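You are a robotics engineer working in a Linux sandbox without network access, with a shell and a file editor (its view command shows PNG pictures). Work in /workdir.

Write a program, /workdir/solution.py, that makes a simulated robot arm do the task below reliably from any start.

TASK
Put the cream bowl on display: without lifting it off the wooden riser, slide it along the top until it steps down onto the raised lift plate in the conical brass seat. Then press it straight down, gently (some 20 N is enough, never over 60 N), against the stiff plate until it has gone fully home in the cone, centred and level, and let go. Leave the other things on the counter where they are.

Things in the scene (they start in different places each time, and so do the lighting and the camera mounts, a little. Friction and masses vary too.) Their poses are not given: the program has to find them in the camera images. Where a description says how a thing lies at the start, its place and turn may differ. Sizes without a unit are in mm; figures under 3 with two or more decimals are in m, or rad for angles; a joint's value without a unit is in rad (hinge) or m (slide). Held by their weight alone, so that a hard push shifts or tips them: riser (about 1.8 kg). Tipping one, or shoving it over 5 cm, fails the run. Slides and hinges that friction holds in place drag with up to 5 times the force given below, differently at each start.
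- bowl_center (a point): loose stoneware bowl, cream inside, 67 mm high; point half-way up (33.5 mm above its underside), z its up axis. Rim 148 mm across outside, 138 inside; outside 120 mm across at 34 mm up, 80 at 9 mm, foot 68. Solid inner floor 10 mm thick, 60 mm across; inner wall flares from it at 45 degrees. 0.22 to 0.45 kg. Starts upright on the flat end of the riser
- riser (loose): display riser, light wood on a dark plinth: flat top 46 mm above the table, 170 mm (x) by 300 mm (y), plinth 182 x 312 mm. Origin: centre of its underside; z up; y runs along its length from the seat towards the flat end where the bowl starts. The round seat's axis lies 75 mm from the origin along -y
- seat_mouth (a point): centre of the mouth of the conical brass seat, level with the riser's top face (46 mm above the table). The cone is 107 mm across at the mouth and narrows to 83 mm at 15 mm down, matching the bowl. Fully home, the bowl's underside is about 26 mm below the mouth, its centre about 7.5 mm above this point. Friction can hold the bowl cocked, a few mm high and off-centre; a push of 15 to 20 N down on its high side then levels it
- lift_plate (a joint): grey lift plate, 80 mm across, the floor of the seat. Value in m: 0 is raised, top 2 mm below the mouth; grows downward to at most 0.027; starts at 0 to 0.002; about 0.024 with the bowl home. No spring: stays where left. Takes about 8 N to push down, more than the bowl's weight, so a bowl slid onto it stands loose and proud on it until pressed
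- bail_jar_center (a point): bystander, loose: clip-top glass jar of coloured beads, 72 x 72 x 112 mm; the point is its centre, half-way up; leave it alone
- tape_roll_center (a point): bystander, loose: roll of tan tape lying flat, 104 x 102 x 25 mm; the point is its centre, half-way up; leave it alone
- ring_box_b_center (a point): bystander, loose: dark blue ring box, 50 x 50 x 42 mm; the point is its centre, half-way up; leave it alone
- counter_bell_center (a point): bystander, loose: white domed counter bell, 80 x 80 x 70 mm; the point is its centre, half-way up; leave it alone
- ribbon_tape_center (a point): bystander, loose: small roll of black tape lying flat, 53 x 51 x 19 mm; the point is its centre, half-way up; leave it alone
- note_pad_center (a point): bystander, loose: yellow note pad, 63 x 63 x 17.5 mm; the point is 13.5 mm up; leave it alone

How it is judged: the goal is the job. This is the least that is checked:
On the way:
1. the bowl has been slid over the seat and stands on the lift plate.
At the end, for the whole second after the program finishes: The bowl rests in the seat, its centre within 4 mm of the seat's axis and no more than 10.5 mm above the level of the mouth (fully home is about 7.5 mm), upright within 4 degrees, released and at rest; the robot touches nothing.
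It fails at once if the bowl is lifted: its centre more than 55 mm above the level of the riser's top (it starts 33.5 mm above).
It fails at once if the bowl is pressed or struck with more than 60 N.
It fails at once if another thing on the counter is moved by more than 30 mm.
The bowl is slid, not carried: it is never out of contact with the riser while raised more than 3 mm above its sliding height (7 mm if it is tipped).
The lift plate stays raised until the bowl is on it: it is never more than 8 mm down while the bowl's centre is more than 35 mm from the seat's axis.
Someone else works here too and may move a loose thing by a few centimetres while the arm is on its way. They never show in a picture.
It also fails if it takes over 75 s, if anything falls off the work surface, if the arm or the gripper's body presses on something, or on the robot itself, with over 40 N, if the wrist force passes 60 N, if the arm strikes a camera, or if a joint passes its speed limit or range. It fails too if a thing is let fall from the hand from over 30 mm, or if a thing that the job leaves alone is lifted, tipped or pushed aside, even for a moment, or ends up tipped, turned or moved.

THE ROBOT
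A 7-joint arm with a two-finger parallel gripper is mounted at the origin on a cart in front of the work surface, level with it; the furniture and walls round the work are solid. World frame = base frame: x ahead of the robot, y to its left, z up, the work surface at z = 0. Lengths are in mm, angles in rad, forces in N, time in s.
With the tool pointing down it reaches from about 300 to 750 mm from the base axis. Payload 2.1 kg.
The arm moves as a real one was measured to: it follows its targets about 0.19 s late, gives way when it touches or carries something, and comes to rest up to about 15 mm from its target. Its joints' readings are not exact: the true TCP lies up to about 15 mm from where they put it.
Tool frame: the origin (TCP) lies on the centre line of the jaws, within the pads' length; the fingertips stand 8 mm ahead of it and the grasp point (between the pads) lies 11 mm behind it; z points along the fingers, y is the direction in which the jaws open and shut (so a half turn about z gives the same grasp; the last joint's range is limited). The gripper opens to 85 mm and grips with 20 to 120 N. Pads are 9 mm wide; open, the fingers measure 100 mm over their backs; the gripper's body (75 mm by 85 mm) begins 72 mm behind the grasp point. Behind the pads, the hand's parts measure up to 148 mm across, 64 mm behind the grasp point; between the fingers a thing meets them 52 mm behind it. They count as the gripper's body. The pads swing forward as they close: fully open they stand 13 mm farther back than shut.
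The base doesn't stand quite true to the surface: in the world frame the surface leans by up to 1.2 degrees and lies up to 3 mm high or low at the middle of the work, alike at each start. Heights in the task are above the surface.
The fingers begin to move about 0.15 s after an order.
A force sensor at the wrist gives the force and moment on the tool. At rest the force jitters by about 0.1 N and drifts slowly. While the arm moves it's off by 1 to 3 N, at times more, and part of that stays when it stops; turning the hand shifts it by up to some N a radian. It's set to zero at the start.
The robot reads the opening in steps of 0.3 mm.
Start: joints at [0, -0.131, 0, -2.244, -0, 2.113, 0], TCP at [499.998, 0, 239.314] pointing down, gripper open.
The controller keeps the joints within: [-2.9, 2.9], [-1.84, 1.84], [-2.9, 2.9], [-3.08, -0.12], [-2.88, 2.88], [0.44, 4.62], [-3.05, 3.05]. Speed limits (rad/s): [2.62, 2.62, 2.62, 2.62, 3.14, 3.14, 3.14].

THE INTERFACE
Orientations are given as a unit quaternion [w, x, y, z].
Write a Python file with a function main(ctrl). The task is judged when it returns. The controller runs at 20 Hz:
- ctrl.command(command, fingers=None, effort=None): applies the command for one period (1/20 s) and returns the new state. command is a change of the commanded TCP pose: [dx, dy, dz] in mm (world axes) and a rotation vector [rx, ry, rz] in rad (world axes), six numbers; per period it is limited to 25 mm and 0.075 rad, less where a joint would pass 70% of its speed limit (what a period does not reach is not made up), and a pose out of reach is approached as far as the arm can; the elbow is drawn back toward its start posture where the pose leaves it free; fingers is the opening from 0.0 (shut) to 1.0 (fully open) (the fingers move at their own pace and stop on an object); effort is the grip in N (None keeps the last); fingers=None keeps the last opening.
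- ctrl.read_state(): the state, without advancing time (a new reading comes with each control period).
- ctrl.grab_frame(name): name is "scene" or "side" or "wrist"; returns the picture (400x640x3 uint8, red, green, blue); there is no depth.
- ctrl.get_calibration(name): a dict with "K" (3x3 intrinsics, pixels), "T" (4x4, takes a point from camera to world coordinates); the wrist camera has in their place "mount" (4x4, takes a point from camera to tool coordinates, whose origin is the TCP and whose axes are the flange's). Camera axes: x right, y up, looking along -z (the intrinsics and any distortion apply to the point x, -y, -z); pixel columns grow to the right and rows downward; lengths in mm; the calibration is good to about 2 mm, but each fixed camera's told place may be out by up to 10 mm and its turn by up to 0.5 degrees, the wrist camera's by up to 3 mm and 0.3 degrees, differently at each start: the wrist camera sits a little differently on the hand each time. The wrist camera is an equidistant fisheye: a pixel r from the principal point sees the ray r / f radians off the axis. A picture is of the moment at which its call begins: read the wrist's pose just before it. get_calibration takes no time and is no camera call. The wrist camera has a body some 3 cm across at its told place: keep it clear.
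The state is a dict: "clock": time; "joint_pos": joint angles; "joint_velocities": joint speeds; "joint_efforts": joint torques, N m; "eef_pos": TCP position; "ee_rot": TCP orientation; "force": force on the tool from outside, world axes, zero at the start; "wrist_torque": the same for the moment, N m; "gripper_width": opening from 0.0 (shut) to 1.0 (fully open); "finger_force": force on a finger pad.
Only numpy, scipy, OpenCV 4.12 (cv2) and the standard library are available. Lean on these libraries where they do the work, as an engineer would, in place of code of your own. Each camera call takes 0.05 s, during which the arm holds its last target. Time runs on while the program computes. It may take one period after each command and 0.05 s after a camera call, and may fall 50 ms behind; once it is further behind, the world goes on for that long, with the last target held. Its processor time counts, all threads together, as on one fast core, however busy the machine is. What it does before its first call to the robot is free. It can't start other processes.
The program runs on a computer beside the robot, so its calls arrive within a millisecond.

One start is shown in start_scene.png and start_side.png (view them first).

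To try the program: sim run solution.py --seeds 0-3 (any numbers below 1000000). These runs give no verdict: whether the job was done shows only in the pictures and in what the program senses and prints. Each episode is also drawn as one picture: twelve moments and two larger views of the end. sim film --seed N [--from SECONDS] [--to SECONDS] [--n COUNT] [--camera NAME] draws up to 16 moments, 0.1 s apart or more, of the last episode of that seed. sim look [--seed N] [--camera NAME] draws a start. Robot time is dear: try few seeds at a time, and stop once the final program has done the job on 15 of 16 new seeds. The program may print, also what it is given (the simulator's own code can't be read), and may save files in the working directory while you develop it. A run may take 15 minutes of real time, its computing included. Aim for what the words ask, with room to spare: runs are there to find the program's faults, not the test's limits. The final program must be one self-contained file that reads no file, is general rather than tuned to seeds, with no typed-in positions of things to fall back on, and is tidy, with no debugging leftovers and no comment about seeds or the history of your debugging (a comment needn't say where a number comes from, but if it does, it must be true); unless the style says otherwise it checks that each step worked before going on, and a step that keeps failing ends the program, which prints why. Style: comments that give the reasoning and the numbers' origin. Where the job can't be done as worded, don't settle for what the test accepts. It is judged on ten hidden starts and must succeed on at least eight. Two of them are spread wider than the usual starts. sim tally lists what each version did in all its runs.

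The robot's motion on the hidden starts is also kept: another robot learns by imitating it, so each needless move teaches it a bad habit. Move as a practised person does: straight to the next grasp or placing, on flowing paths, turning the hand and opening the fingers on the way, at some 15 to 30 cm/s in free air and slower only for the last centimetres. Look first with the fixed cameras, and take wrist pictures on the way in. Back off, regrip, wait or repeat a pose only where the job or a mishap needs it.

View /workdir/start_scene.png

View /workdir/start_side.png

```bash
cd /workdir; ls -la; sim --help; sim run --help; sim look --help; nproc; python3 -c "import matplotlib; print(1)"
```

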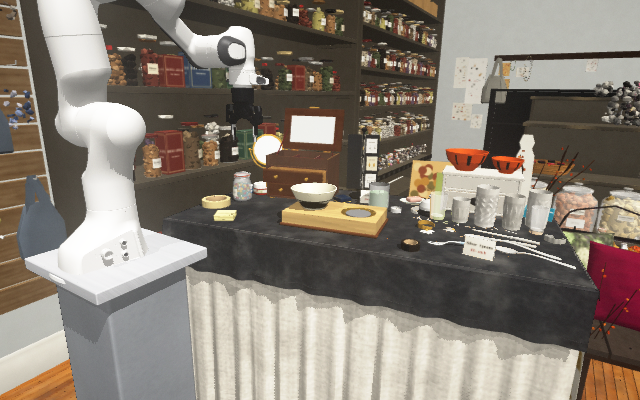

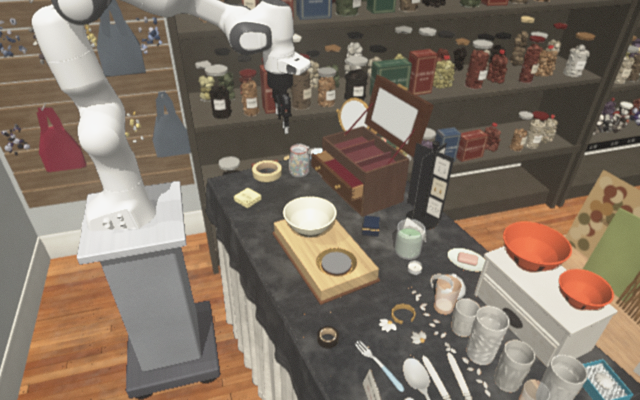

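```text
total 820
drwxr-xr-x  3 agent agent   4096 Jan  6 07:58 .
drwxr-xr-x 23 root  root    4096 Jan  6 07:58 ..
drwxr-xr-x  2 agent agent   4096 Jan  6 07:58 pics
-rw-r--r--  1 agent agent 407218 Jan  1  1970 start_scene.png
-rw-r--r--  1 agent agent 415529 Jan  1  1970 start_side.png
usage: sim [-h] {run,look,film,tally} ...

positional arguments:
  {run,look,film,tally}

options:
  -h, --help            show this help message and exit
usage: sim run [-h] [--seeds SEEDS] [--film] program

positional arguments:
  program

options:
  -h, --help     show this help message and exit
  --seeds SEEDS
  --film
usage: sim look [-h] [--seed SEED] [--camera CAMERA]

options:
  -h, --help       show this help message and exit
  --seed SEED
  --camera CAMERA
4
Traceback (most recent call last):
  File "<string>", line 1, in <module>
    import matplotlib; print(1)
    ^^^^^^^^^^^^^^^^^
ModuleNotFoundError: No module named 'matplotlib'
```

```bash
cd /workdir; mkdir -p d; cat > probe.py <<'E'
import numpy as np, cv2, pickle, os, time
def main(ctrl):
    s=ctrl.read_state()
    d={'s':s}
    for n in ('scene','side','wrist'):
        d[n]=ctrl.grab_frame(n); d[n+'_c']=ctrl.get_calibration(n)
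    k=len([f for f in os.listdir('/workdir/d') if f.startswith('p')])
    pickle.dump(d,open(f'/workdir/d/p{k}_{os.getpid()}_{int(d["side"].sum())}.pkl','wb'))
    np.set_printoptions(precision=3,suppress=True)
    print(k,s,[d[n+'_c'] for n in ('scene','side','wrist')])
E
time sim run probe.py --seeds 0-1; ls d pics
```

```text
seed 0: ran (1.45 s)
  peaks (forces smoothed over 0.04 s; joint_speed as a share of its limit): {'wrist_N': 0.05, 'joint_speed': 0.0}
  printed:
    1 {'clock': 0.0, 'joint_pos': array([-0.   , -0.128,  0.   , -2.244, -0.   ,  2.112,  0.   ]), 'joint_velocities': array([-0.001, -0.   , -0.001, -0.   ,  0.   ,  0.001,  0.   ]), 'joint_efforts': array([ -0.473, -26.996,  -0.671,  23.557,   0.677,   2.518,   0.025]), 'eef_pos': array([499.28 ,   0.012, 237.365]), 'ee_rot': array([ 0.   ,  1.   , -0.   , -0.002]), 'force': array([0., 0., 0.]), 'wrist_torque': array([-0.003, -0.002, -0.005]), 'finger_force': 0.0, 'gripper_width': 1.001592505854801} [{'K': array([[386.905,   0.   , 319.413],
           [  0.   , 386.905, 198.537],
           [  0.   ,   0.   ,   1.   ]]), 'T': array([[   0.535,    0.21 ,   -0.818, -516.488],
           [  -0.843,    0.076,   -0.532, -961.049],
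           [  -0.05 ,    0.975,    0.217,  358.406],
           [   0.   ,    0.   ,    0.   ,    1.   ]])}, {'K': array([[463.155,   0.   , 318.609],
           [  0.   , 463.155, 210.234],
           [  0.   ,   0.   ,   1.   ]]), 'T': array([[    0.944,     0.218,    -0.248,   225.141],
           [   -0.329,     0.557,    -0.763, -1256.032],
           [   -0.028,     0.801,     0.597,   856.31 ],
           [    0.   ,     0.   ,     0.   ,     1.   ]])}, {'K': array([[309.707,   0.   , 322.573],
           [  0.   , 309.707, 203.398],
           [  0.   ,   0.   ,   1.   ]]), 'mount': array([[   0.   ,   -0.97 ,   -0.245,  -69.792],
           [  -1.   ,   -0.   ,   -0.   ,   -4.891],
           [   0.   ,    0.245,   -0.97 , -163.611],
           [   0.   ,    0.   ,    0.   ,    1.   ]])}]
seed 1: ran (1.45 s)
  peaks (forces smoothed over 0.04 s; joint_speed as a share of its limit): {'wrist_N': 0.05, 'joint_speed': 0.0}
  printed:
    0 {'clock': 0.0, 'joint_pos': array([ 0.   , -0.128,  0.   , -2.245,  0.   ,  2.112, -0.   ]), 'joint_velocities': array([-0.001,  0.   ,  0.001,  0.   ,  0.001,  0.001,  0.   ]), 'joint_efforts': array([ -0.472, -26.991,  -0.668,  23.563,   0.681,   2.52 ,   0.025]), 'eef_pos': array([499.289,   0.008, 237.342]), 'ee_rot': array([-0.   ,  1.   ,  0.   , -0.002]), 'force': array([0., 0., 0.]), 'wrist_torque': array([ 0.004, -0.01 ,  0.003]), 'finger_force': 0.0, 'gripper_width': 1.001592505854801} [{'K': array([[386.905,   0.   , 319.413],
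           [  0.   , 386.905, 198.537],
           [  0.   ,   0.   ,   1.   ]]), 'T': array([[   0.543,    0.193,   -0.817, -498.587],
           [  -0.84 ,    0.102,   -0.533, -941.478],
           [  -0.02 ,    0.976,    0.218,  357.585],
           [   0.   ,    0.   ,    0.   ,    1.   ]])}, {'K': array([[463.155,   0.   , 318.609],
           [  0.   , 463.155, 210.234],
           [  0.   ,   0.   ,   1.   ]]), 'T': array([[    0.949,     0.207,    -0.236,   242.842],
           [   -0.314,     0.589,    -0.745, -1251.876],
           [   -0.016,     0.781,     0.625,   880.066],
           [    0.   ,     0.   ,     0.   ,     1.   ]])}, {'K': array([[309.707,   0.   , 322.573],
           [  0.   , 309.707, 203.398],
           [  0.   ,   0.   ,   1.   ]]), 'mount': array([[   0.   ,   -0.97 ,   -0.245,  -69.792],
           [  -1.   ,   -0.   ,   -0.   ,   -4.892],
           [   0.   ,    0.245,   -0.97 , -163.611],
           [   0.   ,    0.   ,    0.   ,    1.   ]])}]
2 run
d:
p0_873_83132656.pkl
p1_872_86829475.pkl

pics:

real	0m9.076s
user	0m0.028s
sys	0m0.004s
```

```bash
cd /workdir; sim run probe.py --seeds 2-11 | grep seed; cat > mont.py <<'E'
import pickle,glob,cv2,numpy as np
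fs=sorted(glob.glob('d/p*.pkl'))
D=[pickle.load(open(f,'rb')) for f in fs]
for n in ('scene','side','wrist'):
    ims=[d[n][...,::-1] for d in D[:12]]
    cv2.imwrite(f'm_{n}.png',np.vstack([np.hstack(ims[i:i+3]) for i in range(0,12,3)]))
E
python3 mont.py
```

View /workdir/m_wrist.png

View /workdir/m_side.png

View /workdir/m_scene.png

```text
seed 2: ran (1.45 s)
seed 3: ran (1.45 s)
seed 4: ran (1.45 s)
seed 5: ran (1.45 s)
seed 6: ran (1.45 s)
seed 7: ran (1.45 s)
seed 8: ran (1.45 s)
seed 9: ran (1.45 s)
seed 10: ran (1.45 s)
seed 11: ran (1.45 s)
```

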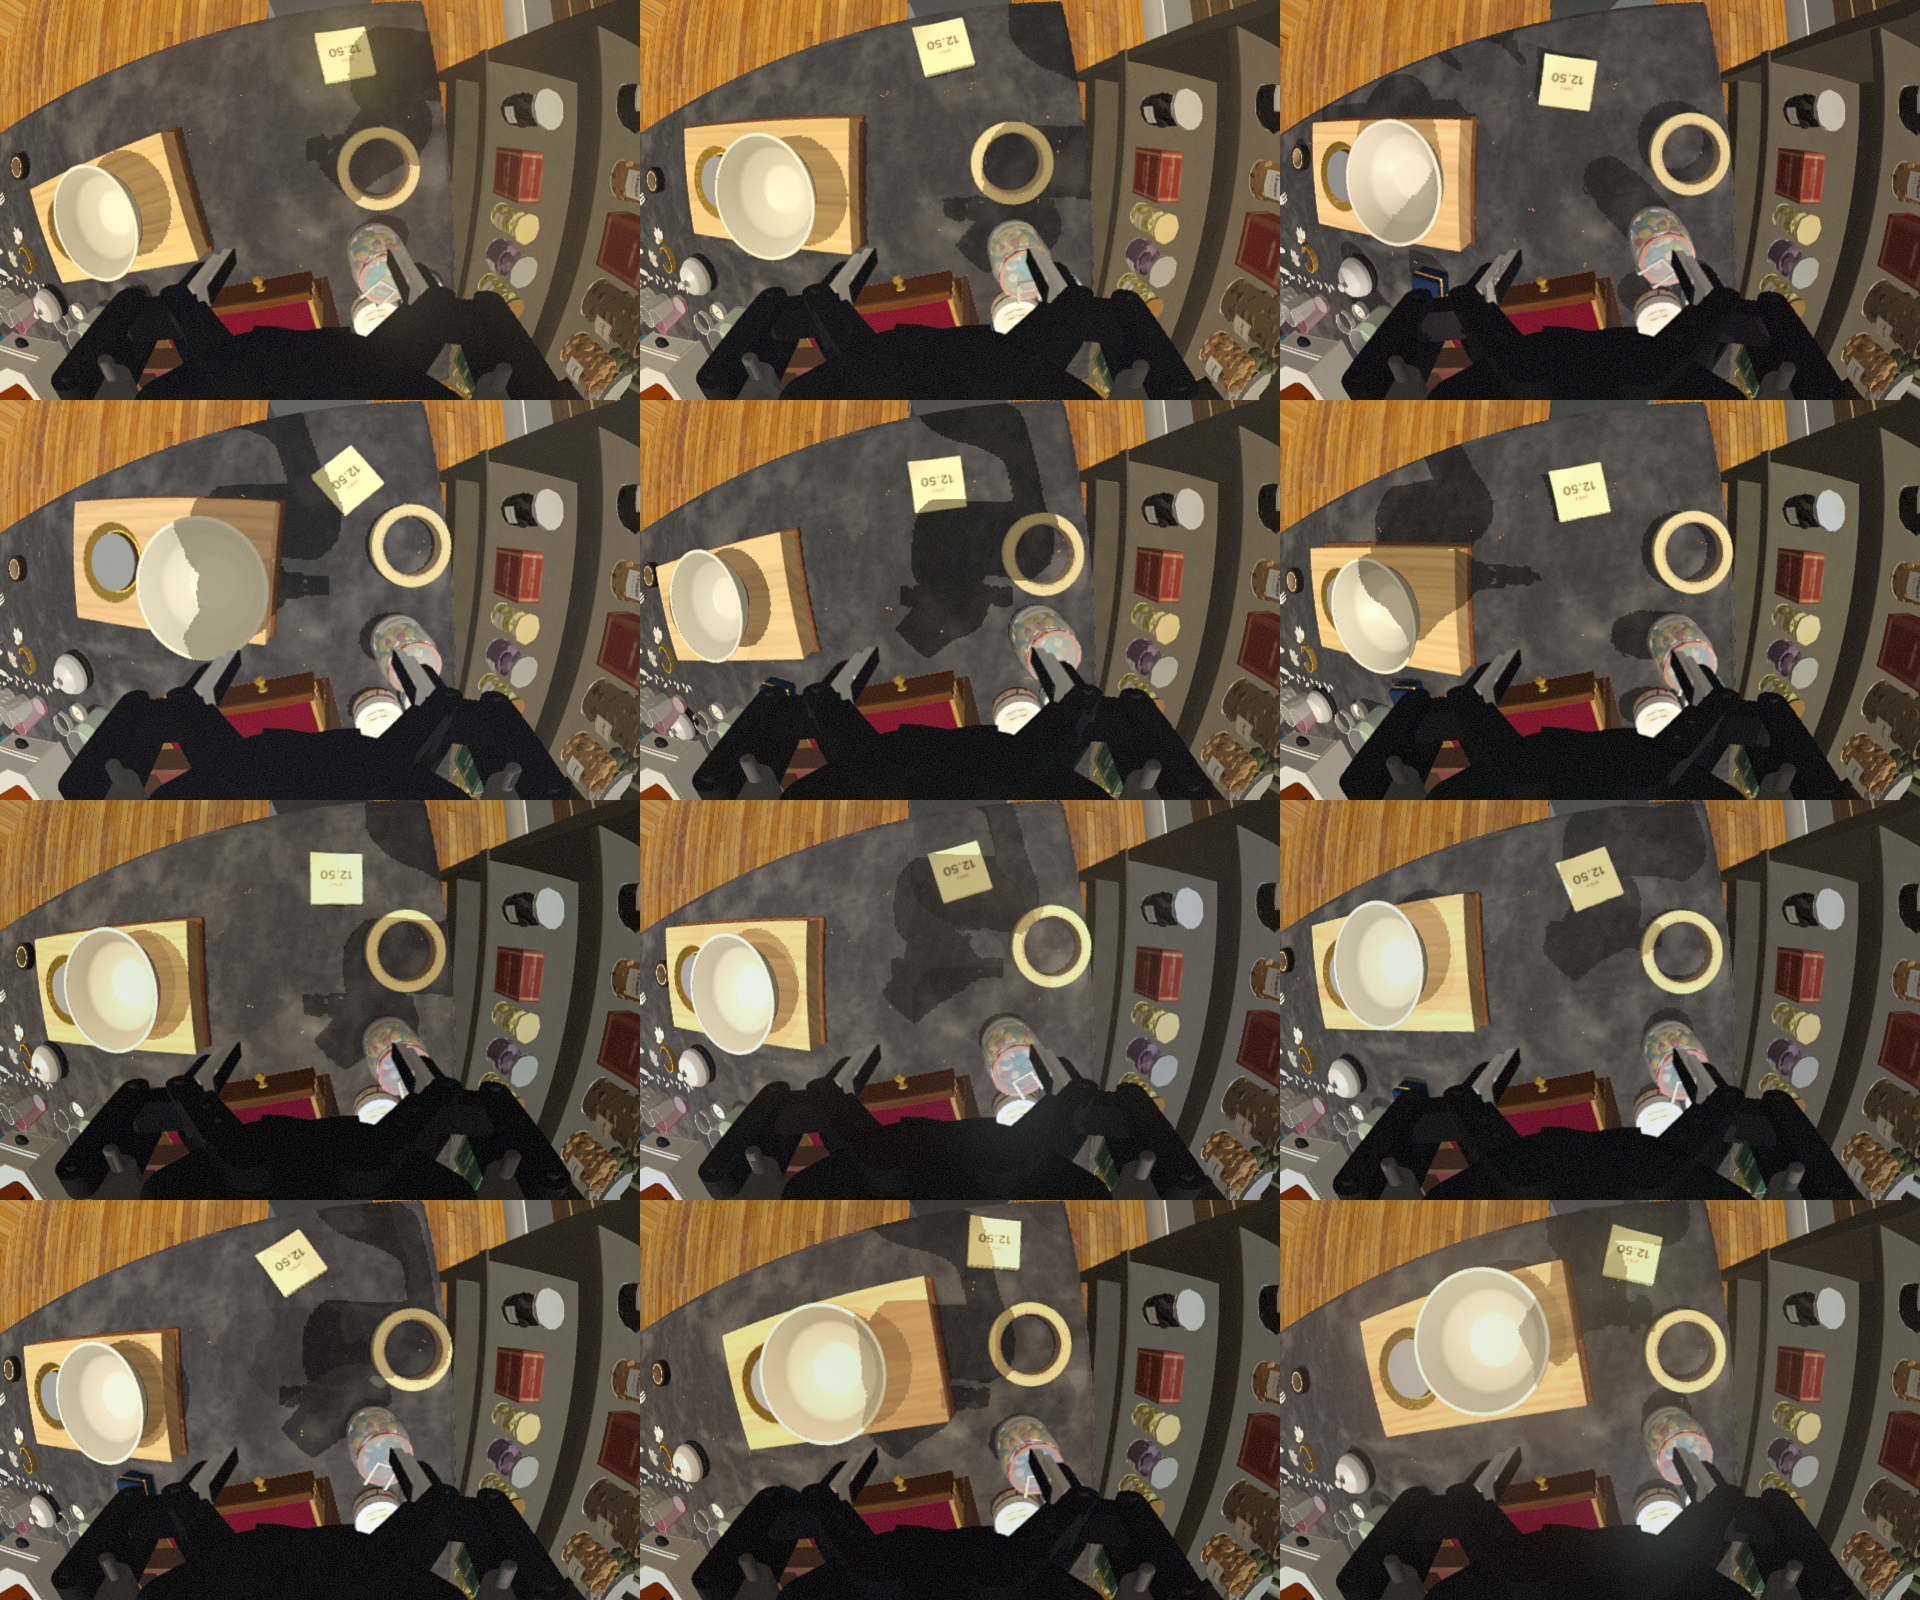

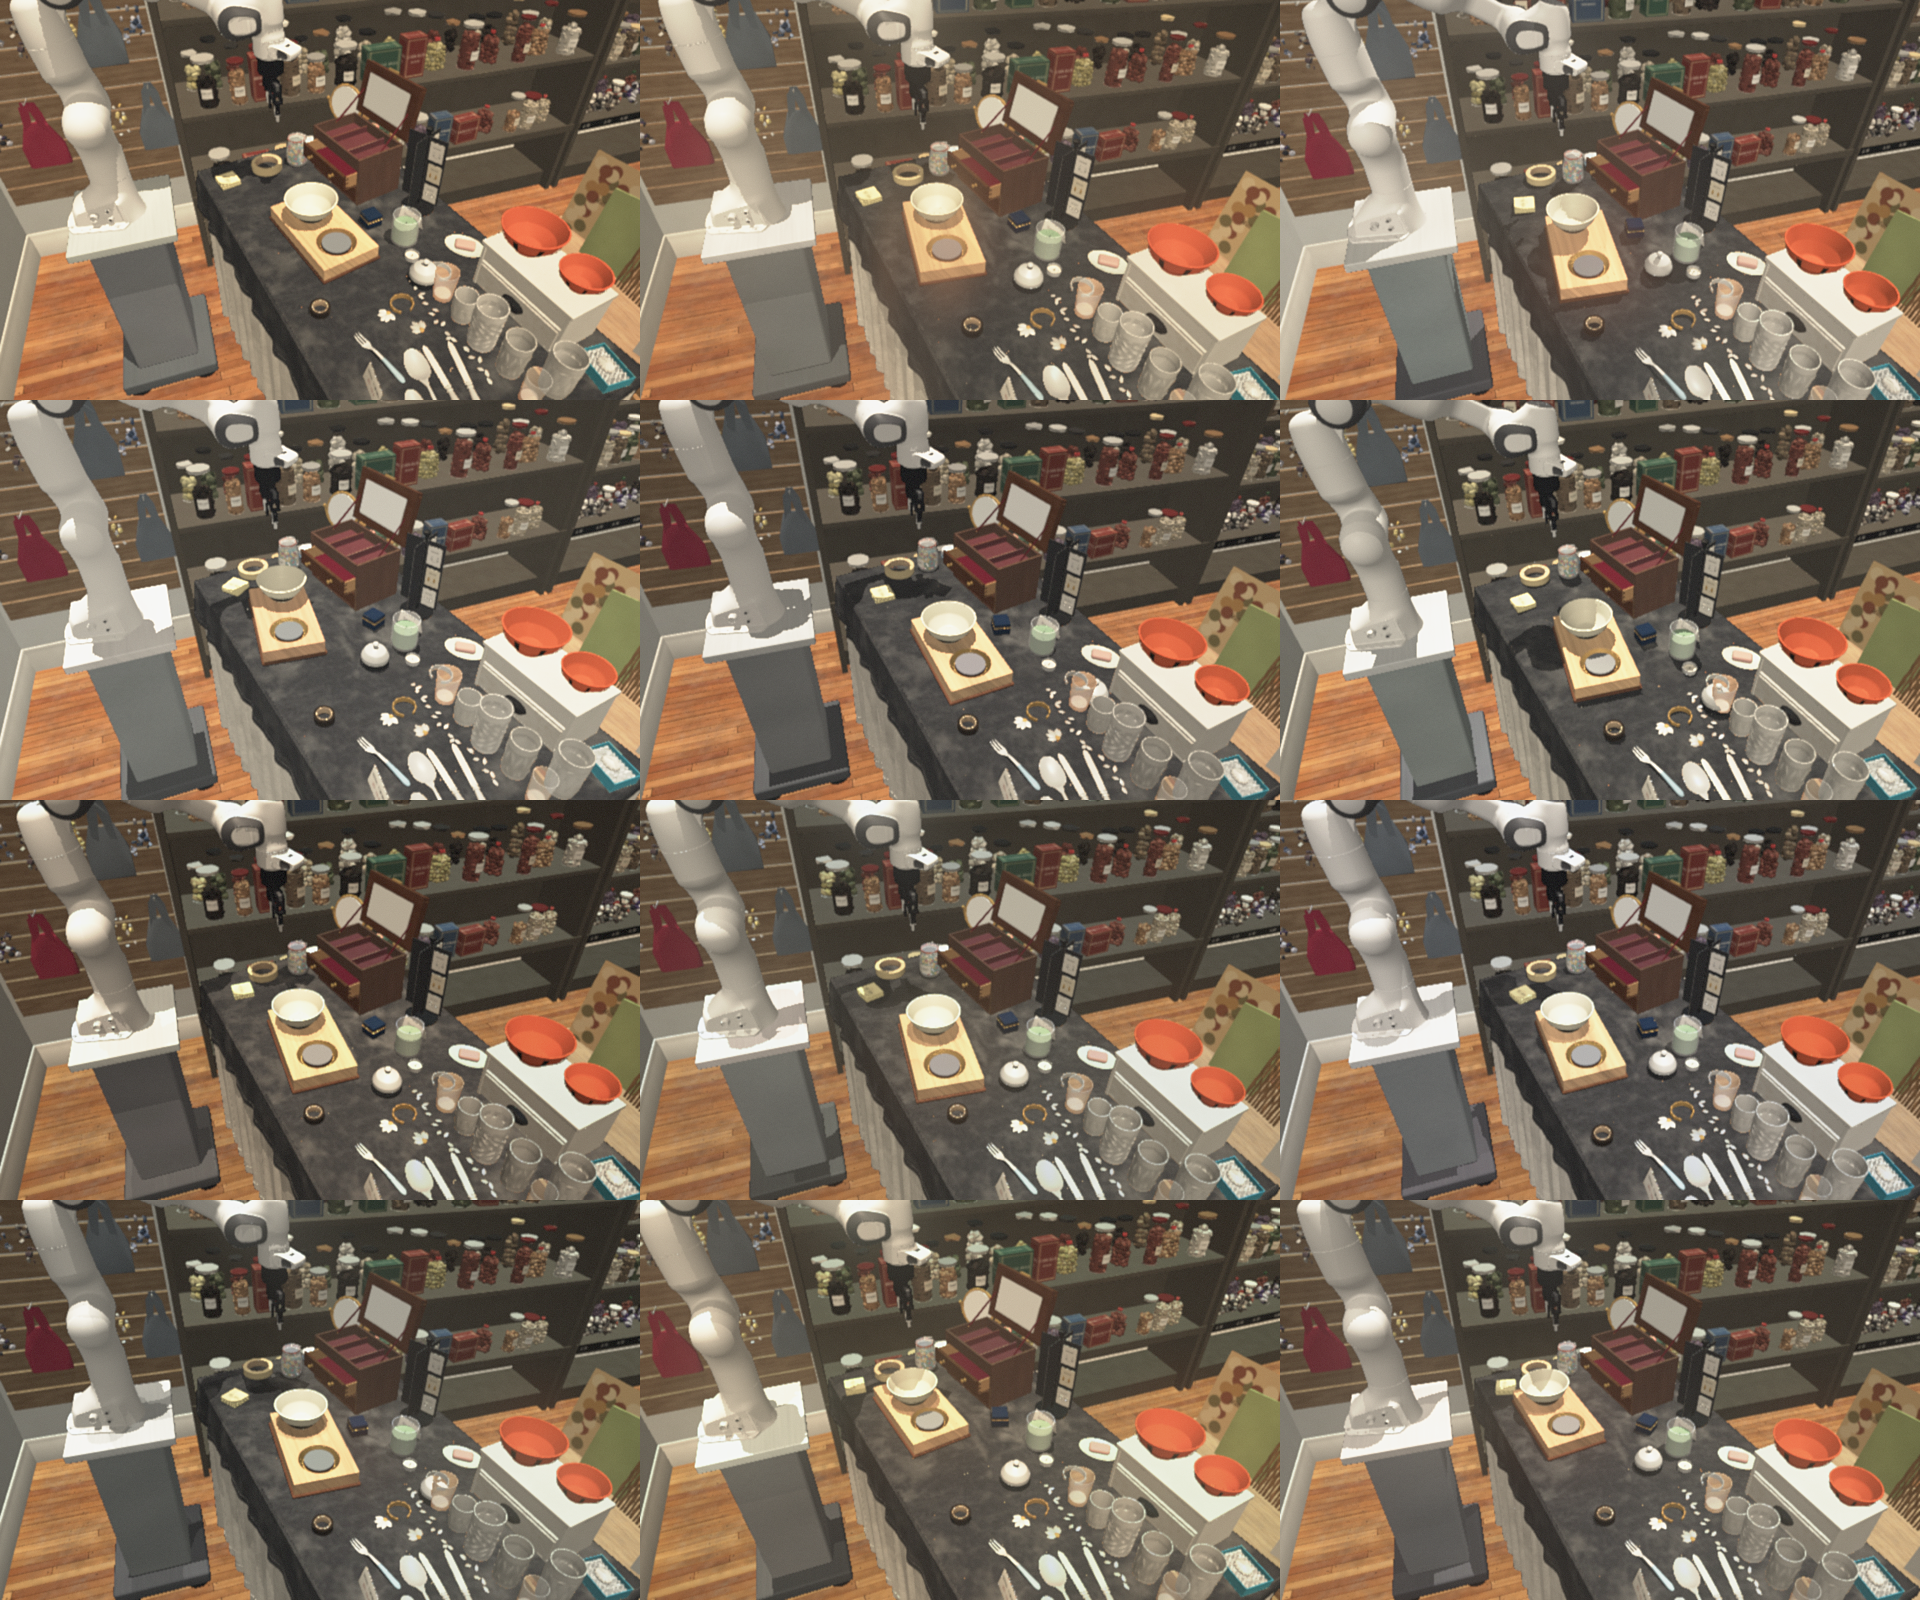

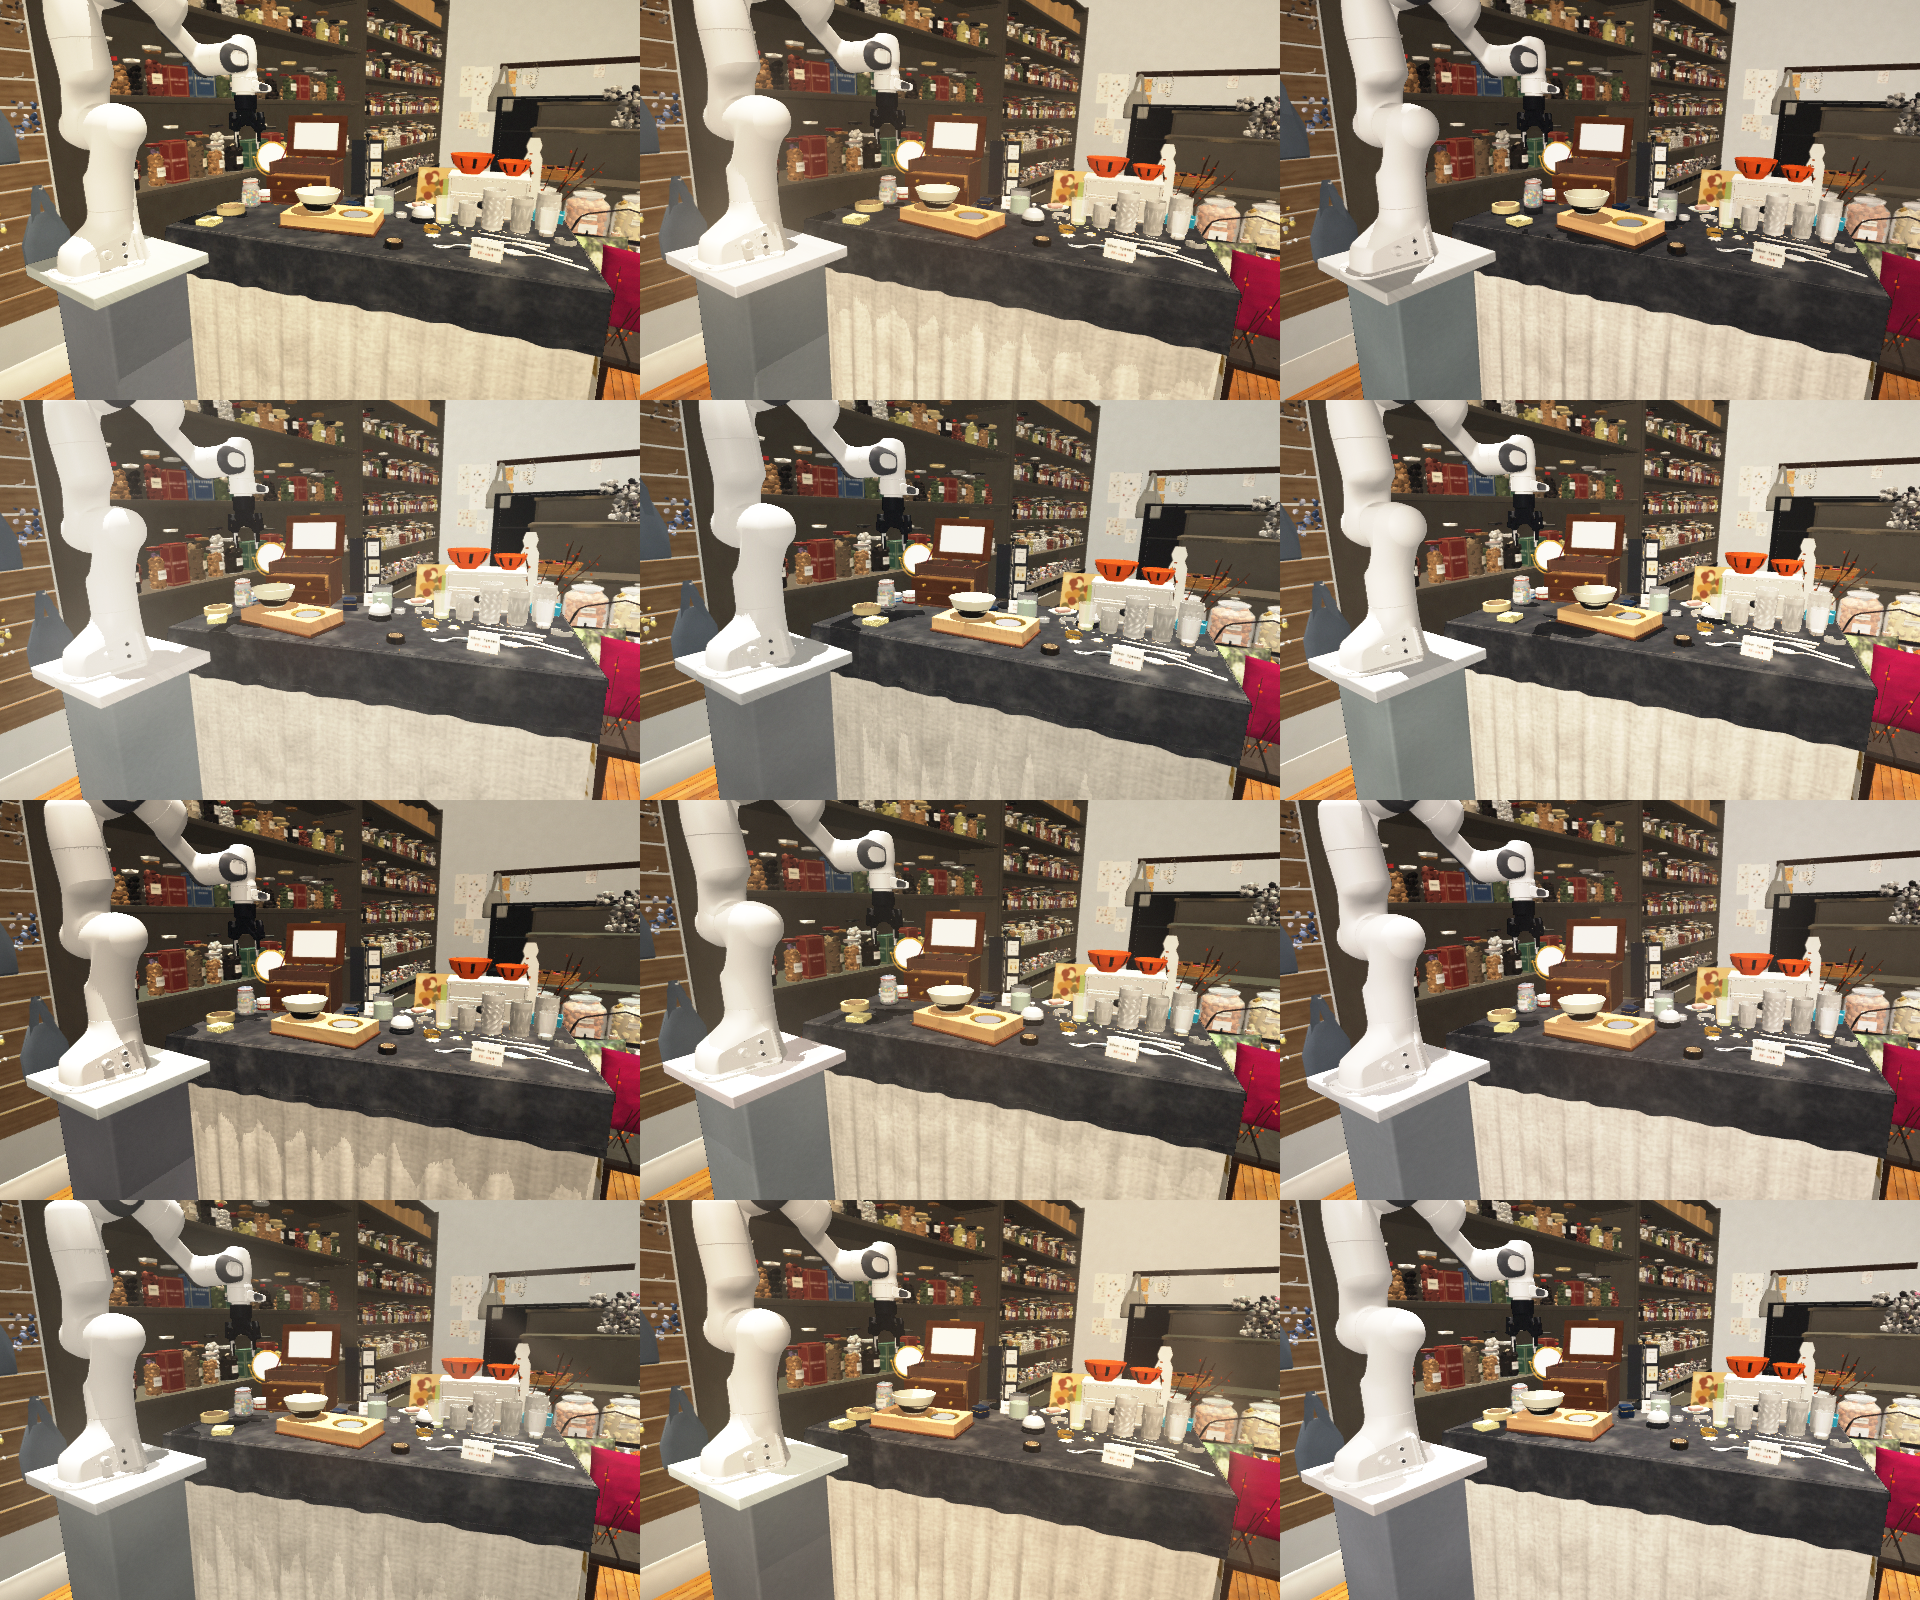

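```bash
cd /workdir; cat > z.py <<'E'
import pickle,glob,cv2,numpy as np
fs=sorted(glob.glob('d/p*.pkl'))
D=[pickle.load(open(f,'rb')) for f in fs]
a=cv2.resize(D[3]['wrist'][70:290,50:310,::-1],None,fx=3.5,fy=3.5,interpolation=cv2.INTER_CUBIC)
b=cv2.resize(D[11]['wrist'][40:260,60:320,::-1],None,fx=3.5,fy=3.5,interpolation=cv2.INTER_CUBIC)
rows=[np.hstack([a,b])]
def rect(d,z):
    c=d['side_c'];T=np.linalg.inv(c['T']);P=c['K']@np.diag([1,-1,-1])@T[:3]
    H=P@np.array([[0,1.5,200],[1.5,0,-550],[0,0,z],[0,0,1]])
    return cv2.warpPerspective(d['side'][...,::-1],H,(455,370),flags=cv2.WARP_INVERSE_MAP|cv2.INTER_CUBIC)
rows.append(np.hstack([rect(D[i],46) for i in (1,3,5,11)]))
rows.append(np.hstack([rect(D[i],113) for i in (1,3,5,11)]))
cv2.imwrite('z.png',np.vstack(rows))
E
python3 z.py
```

View /workdir/z.png

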